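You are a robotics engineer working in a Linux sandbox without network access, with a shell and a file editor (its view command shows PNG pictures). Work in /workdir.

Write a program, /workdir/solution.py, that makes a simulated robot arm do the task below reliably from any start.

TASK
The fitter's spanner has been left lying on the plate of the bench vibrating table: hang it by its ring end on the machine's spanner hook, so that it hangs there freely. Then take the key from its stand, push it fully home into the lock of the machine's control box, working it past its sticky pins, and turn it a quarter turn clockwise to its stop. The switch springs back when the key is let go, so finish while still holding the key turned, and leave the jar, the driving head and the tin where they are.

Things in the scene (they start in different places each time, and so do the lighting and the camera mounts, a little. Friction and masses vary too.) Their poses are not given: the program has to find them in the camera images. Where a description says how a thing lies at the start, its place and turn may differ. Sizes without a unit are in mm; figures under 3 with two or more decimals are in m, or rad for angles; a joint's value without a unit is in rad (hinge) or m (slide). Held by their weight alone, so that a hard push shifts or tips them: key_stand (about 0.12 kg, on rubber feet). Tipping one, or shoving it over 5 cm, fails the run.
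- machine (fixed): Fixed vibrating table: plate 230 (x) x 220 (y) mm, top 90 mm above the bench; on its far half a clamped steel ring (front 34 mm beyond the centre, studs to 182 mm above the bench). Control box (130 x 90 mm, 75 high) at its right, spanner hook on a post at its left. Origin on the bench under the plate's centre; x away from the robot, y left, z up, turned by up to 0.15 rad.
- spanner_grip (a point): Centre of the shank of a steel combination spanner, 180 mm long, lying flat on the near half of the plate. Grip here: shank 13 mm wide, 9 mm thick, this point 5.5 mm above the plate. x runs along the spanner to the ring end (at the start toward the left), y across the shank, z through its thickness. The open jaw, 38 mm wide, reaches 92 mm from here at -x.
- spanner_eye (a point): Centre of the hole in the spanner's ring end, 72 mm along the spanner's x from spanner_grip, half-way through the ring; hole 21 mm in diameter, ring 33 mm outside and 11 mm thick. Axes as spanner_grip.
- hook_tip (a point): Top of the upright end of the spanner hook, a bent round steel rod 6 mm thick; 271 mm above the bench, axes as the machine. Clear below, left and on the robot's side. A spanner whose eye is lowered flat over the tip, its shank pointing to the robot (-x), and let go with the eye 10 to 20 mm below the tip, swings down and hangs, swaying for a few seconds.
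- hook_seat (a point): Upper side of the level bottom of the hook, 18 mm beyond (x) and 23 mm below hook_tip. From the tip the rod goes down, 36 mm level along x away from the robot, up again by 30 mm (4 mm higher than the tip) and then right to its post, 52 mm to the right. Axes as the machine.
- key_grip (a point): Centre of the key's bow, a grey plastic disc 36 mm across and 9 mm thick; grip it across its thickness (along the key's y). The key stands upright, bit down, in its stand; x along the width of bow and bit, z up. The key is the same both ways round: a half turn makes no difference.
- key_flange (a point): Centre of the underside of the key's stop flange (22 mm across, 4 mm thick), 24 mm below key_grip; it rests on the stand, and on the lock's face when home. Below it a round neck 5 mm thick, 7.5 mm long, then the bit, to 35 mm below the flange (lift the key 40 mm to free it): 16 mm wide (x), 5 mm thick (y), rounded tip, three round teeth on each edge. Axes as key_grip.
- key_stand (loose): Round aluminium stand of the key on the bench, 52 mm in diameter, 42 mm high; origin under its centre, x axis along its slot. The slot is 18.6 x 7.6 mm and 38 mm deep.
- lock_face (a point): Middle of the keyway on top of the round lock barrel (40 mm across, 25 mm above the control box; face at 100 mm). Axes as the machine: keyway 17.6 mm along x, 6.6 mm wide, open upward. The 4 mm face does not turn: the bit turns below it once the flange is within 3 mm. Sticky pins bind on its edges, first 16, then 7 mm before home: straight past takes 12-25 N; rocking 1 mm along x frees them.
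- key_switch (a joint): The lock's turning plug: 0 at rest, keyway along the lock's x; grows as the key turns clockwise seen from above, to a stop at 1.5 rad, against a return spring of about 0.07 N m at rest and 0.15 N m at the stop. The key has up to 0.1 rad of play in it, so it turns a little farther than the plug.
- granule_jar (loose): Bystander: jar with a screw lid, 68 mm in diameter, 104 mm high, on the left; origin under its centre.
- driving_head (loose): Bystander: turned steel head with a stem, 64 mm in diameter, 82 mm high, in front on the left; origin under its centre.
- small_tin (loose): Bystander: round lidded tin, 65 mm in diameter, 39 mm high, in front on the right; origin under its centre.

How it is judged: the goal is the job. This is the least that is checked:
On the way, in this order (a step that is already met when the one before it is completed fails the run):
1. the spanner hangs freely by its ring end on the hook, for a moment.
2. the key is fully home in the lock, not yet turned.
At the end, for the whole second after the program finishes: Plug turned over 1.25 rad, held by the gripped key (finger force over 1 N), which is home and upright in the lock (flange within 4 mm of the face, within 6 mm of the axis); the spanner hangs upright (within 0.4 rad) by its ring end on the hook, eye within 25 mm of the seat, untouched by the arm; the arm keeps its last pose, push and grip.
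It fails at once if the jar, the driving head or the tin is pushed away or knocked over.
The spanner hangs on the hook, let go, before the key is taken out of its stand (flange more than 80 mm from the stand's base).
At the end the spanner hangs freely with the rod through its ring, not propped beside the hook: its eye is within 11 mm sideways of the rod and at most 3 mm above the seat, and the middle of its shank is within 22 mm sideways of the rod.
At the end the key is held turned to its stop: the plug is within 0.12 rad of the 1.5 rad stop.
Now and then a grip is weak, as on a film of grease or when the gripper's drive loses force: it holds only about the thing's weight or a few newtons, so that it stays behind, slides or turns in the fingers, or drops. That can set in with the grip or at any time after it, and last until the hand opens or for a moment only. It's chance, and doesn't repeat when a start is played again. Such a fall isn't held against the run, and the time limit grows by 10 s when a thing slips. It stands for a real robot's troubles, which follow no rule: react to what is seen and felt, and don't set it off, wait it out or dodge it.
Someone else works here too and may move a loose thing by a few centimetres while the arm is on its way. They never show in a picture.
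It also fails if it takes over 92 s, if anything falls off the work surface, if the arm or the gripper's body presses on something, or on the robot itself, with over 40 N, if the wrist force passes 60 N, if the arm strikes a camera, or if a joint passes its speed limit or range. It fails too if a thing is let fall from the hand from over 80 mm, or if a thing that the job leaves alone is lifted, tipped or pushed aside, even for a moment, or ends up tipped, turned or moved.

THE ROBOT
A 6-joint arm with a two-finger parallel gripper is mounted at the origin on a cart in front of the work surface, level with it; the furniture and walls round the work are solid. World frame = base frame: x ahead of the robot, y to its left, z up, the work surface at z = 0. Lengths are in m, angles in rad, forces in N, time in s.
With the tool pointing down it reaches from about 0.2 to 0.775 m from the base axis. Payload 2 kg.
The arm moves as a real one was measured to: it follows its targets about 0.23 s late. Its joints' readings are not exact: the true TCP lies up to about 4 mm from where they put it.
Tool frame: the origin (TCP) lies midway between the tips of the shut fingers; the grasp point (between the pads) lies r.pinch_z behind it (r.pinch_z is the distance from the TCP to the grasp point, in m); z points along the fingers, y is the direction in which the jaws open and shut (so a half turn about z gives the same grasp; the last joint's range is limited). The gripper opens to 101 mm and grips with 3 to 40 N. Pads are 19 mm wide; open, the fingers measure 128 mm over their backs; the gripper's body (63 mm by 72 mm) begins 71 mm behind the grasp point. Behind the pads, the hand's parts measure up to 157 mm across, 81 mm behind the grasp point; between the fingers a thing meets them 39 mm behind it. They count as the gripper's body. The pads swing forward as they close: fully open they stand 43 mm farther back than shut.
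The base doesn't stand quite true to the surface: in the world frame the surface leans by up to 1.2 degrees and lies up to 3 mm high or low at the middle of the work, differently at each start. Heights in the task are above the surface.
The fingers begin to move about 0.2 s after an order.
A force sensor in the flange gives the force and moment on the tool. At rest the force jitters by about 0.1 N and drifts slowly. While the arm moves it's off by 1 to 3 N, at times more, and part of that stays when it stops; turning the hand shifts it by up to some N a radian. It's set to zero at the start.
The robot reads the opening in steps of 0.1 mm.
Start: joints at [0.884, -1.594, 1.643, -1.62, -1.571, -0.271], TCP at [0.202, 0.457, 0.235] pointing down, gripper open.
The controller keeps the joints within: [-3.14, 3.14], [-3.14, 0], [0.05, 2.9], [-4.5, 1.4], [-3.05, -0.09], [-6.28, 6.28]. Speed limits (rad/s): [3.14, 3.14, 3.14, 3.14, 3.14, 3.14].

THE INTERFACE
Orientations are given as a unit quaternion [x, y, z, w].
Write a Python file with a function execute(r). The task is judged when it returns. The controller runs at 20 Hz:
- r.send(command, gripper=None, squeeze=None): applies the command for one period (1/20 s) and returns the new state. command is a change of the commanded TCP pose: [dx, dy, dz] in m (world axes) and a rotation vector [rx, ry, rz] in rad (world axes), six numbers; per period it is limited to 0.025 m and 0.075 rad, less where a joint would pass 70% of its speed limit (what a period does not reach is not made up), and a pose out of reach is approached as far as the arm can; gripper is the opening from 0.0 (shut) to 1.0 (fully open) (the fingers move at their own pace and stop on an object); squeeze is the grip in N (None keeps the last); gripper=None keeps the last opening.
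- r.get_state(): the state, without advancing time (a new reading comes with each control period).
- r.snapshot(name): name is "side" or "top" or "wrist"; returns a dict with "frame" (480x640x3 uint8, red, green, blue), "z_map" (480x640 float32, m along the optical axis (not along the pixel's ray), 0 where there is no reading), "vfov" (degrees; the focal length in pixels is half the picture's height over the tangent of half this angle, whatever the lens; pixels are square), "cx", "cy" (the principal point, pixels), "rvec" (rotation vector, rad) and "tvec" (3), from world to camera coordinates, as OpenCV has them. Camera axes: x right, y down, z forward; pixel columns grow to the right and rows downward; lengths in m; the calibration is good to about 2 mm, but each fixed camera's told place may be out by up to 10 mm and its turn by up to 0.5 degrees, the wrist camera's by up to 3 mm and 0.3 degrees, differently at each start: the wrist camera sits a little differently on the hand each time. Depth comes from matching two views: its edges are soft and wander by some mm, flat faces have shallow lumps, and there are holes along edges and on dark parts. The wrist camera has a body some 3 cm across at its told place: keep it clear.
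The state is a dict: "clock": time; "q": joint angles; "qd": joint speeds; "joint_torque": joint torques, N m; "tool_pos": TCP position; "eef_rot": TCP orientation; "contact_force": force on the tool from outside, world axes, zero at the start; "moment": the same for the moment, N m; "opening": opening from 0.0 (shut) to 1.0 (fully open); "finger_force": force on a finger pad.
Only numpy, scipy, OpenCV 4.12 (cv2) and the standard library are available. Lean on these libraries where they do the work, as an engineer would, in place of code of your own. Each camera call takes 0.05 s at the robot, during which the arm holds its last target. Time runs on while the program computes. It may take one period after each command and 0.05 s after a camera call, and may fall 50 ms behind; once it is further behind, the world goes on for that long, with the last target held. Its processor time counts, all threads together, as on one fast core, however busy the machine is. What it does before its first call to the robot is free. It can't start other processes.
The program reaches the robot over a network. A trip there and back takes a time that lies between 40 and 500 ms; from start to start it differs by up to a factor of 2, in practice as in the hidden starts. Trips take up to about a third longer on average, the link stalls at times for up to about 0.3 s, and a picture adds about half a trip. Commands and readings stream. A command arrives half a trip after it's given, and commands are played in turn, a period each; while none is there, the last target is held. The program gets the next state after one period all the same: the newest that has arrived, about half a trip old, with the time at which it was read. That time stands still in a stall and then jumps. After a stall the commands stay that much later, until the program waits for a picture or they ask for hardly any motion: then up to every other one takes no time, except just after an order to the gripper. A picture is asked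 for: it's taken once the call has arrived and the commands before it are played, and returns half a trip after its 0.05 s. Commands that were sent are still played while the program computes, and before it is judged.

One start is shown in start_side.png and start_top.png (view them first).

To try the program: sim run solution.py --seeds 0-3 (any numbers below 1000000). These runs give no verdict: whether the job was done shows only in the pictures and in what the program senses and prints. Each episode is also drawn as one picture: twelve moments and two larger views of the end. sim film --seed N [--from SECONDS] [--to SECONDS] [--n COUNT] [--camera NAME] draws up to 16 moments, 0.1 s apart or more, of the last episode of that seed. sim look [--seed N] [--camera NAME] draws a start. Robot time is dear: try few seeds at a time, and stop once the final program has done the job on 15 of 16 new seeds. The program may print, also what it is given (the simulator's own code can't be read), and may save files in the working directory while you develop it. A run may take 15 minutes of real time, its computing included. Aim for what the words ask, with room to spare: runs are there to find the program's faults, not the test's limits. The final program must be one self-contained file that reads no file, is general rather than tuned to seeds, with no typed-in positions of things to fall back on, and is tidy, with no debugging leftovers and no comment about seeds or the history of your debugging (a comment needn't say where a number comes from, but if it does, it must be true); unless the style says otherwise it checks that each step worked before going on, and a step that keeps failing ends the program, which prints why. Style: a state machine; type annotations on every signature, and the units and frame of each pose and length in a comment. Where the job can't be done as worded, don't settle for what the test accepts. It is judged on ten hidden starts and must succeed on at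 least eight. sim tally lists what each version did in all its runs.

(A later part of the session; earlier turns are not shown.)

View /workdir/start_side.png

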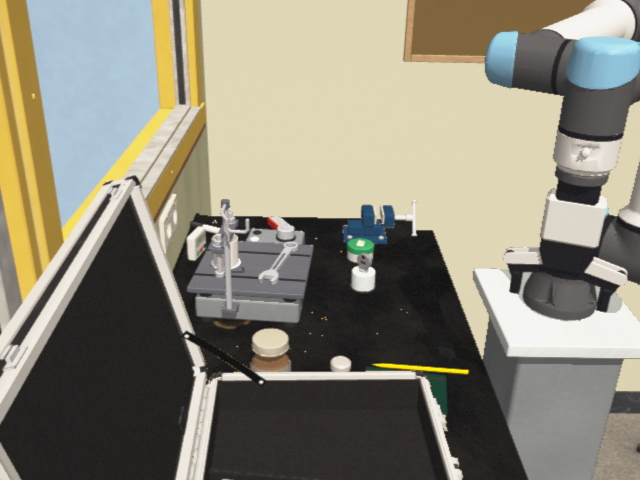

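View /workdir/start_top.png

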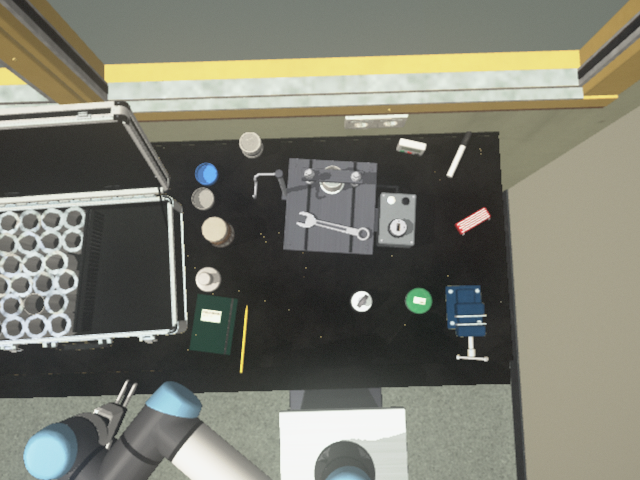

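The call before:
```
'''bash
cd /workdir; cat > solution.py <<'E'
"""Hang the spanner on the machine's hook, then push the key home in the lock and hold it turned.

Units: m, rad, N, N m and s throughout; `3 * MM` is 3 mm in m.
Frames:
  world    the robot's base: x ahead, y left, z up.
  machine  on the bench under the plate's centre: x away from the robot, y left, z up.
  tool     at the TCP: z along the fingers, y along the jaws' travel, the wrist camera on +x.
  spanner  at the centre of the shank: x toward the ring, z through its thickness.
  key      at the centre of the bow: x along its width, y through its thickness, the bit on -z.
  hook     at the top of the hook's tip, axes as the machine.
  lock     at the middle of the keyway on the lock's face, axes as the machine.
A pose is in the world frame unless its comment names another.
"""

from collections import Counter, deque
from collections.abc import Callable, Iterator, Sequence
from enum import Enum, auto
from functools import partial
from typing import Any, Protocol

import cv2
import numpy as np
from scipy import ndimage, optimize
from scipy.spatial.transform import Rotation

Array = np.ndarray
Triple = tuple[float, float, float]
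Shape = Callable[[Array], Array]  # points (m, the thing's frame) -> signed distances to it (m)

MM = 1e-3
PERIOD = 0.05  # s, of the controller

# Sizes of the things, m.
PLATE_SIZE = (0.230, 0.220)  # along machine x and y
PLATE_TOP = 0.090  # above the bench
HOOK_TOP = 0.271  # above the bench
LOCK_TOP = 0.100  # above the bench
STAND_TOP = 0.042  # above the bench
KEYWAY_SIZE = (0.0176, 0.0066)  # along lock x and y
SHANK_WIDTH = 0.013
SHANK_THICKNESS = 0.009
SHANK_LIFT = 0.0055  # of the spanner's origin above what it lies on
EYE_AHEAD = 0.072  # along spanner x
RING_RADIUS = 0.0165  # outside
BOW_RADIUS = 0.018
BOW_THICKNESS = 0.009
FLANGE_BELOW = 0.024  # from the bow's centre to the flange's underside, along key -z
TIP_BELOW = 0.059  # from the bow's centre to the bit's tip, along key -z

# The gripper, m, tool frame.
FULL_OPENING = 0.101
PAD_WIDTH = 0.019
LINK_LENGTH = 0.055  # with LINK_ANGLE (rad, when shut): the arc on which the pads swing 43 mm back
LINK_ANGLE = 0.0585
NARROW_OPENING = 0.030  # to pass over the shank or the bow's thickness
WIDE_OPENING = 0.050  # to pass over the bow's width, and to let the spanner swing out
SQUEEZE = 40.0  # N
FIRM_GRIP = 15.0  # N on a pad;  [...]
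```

```text
[ 0.0016 -0.0014  0.    ] [ 0.0016 -0.0014  0.    ]
m (array([ 0.6583, -0.0014,  0.0006]), array([-0.1419,  0.0016,  0.0156]))
   fit hook_shape 605 [ 2.7976 -0.0121  3.0246] [0. 0. 0.] q 0.76 t 0.010
hook (array([0.6631, 0.1652, 0.2773]), array([-0.1419,  0.0016,  0.0156]))
   fit hook_shape 591 [ 1.144  -0.5226  2.7095] [0. 0. 0.] q 0.78 t 0.007
hook2 (array([0.6642, 0.1645, 0.28  ]), array([-0.1419,  0.0016,  0.0156]))
lock (array([ 0.5893, -0.1639,  0.098 ]), array([-0.1419,  0.0016,  0.0156]))
lock (array([ 0.5887, -0.1648,  0.0999]), array([-0.1419,  0.0016,  0.0156]))
   fit spanner_top 1591 [1.2495 2.4908 0.    ] [-0.0246  0.      0.    ] q 0.79 t 0.006
sp (array([0.6139, 0.009 , 0.0957]), array([-2.0105,  0.0156, -0.0061]))
0.25470733642578125
   fit spanner_top 3450 [0.8349 1.1881 0.    ] [0.0144 0.     0.    ] q 0.84 t 0.004
sp2 (array([0.6149, 0.0083, 0.0971]), array([-1.9961,  0.019 , -0.0058]))
14449 0.030260086059570312
   fit spanner_top 4740 [ 0.8581 -0.1027  0.    ] [-0.0034  0.      0.    ] q 0.88 t 0.005
sp_held (array([-0.0006,  0.0001, -0.0051]), array([ 0.0034, -0.0072, -0.    ]))
   fit spanner_top 4560 [0.9624 0.2407 0.    ] [-0.0109  0.      0.    ] q 0.92 t 0.005
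hook (array([-0.0006, -0.0002, -0.0052]), array([ 0.0109, -0.0105, -0.0001]))
   fit spanner_top 4473 [1.1683 0.1093 0.    ] [-0.0075  0.      0.    ] q 0.92 t 0.004
hook2 (array([-0.0007, -0.0001, -0.0049]), array([ 0.0075, -0.0013, -0.    ]))
   fit spanner_top 4796 [-0.2521 -0.261   0.    ] [0.0018 0.     0.    ] q 0.87 t 0.005
hook3 (array([-0.0006,  0.0003, -0.0054]), array([-0.0018, -0.0153,  0.    ]))
[('over', np.False_), ('hook', np.False_), ('hung', np.True_)]
   fit bow_shape 86 [-5.547   2.1228 -2.0455] [-0.015  0.     0.   ] q 0.77 t 0.004
over (array([0.4917, 0.1334, 0.0666]), array([-0.6273,  0.0087,  0.013 ]))
   fit bow_shape 739 [-1.8696  1.2661  0.4545] [-0.0523  0.      0.    ] q 0.96 t 0.004
key (array([0.4932, 0.1313, 0.0691]), array([-0.6782,  0.0093,  0.0126]))
   fit bow_shape 47 [-9.0104 11.7403 17.5918] [-0.6785  0.      0.    ] q 0.87 t 0.007
hung (array([0.4886, 0.122 , 0.086 ]), array([ 0.5761, -0.009 ,  0.0128]))
key_held None
   fit key_shape 358 [ 0.8646  3.2825 -6.5765] [-0.0126  0.0085 -0.0478] q 0.87 t 0.024
   fit key_shape 29 [0. 0. 0.] [0. 0. 0.] q 0.00 t 0.000
lying None
inlock None
   fit bow_shape 809 [-2.1435  0.     -0.336 ] [0. 0. 0.] q 0.98 t 0.003
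key_shut (array([-0.0012, -0.    , -0.0166]), array([-0.    ,  0.4031, -0.    ]))
   fit bow_shape 817 [-1.9269  0.     -0.2755] [0. 0. 0.] q 0.99 t 0.003
key_held (array([-0.0009, -0.    , -0.0166]), array([ 0.,  0., -0.]))
   fit bow_shape 810 [-1.9284  0.     -0.4099] [0. 0. 0.] q 0.99 t 0.003
lock (array([-0.0009, -0.    , -0.0165]), array([ 0.,  0., -0.]))
   fit bow_shape 814 [-2.0216  0.     -0.4541] [0. 0. 0.] q 0.98 t 0.003
lock2 (array([-0.0008, -0.    , -0.0165]), array([ 0.,  0., -0.]))
   fit bow_shape 817 [-1.9762  0.     -0.3401] [0. 0. 0.] q 0.99 t 0.003
home (array([-0.001 , -0.    , -0.0166]), array([-0.    ,  0.3094, -0.    ]))
   fit bow_shape 818 [-1.7602  0.     -0.3991] [0. 0. 0.] q 0.99 t 0.003
turned (array([-0.0008, -0.    , -0.0166]), array([-0.    ,  0.3257, -0.    ]))
```

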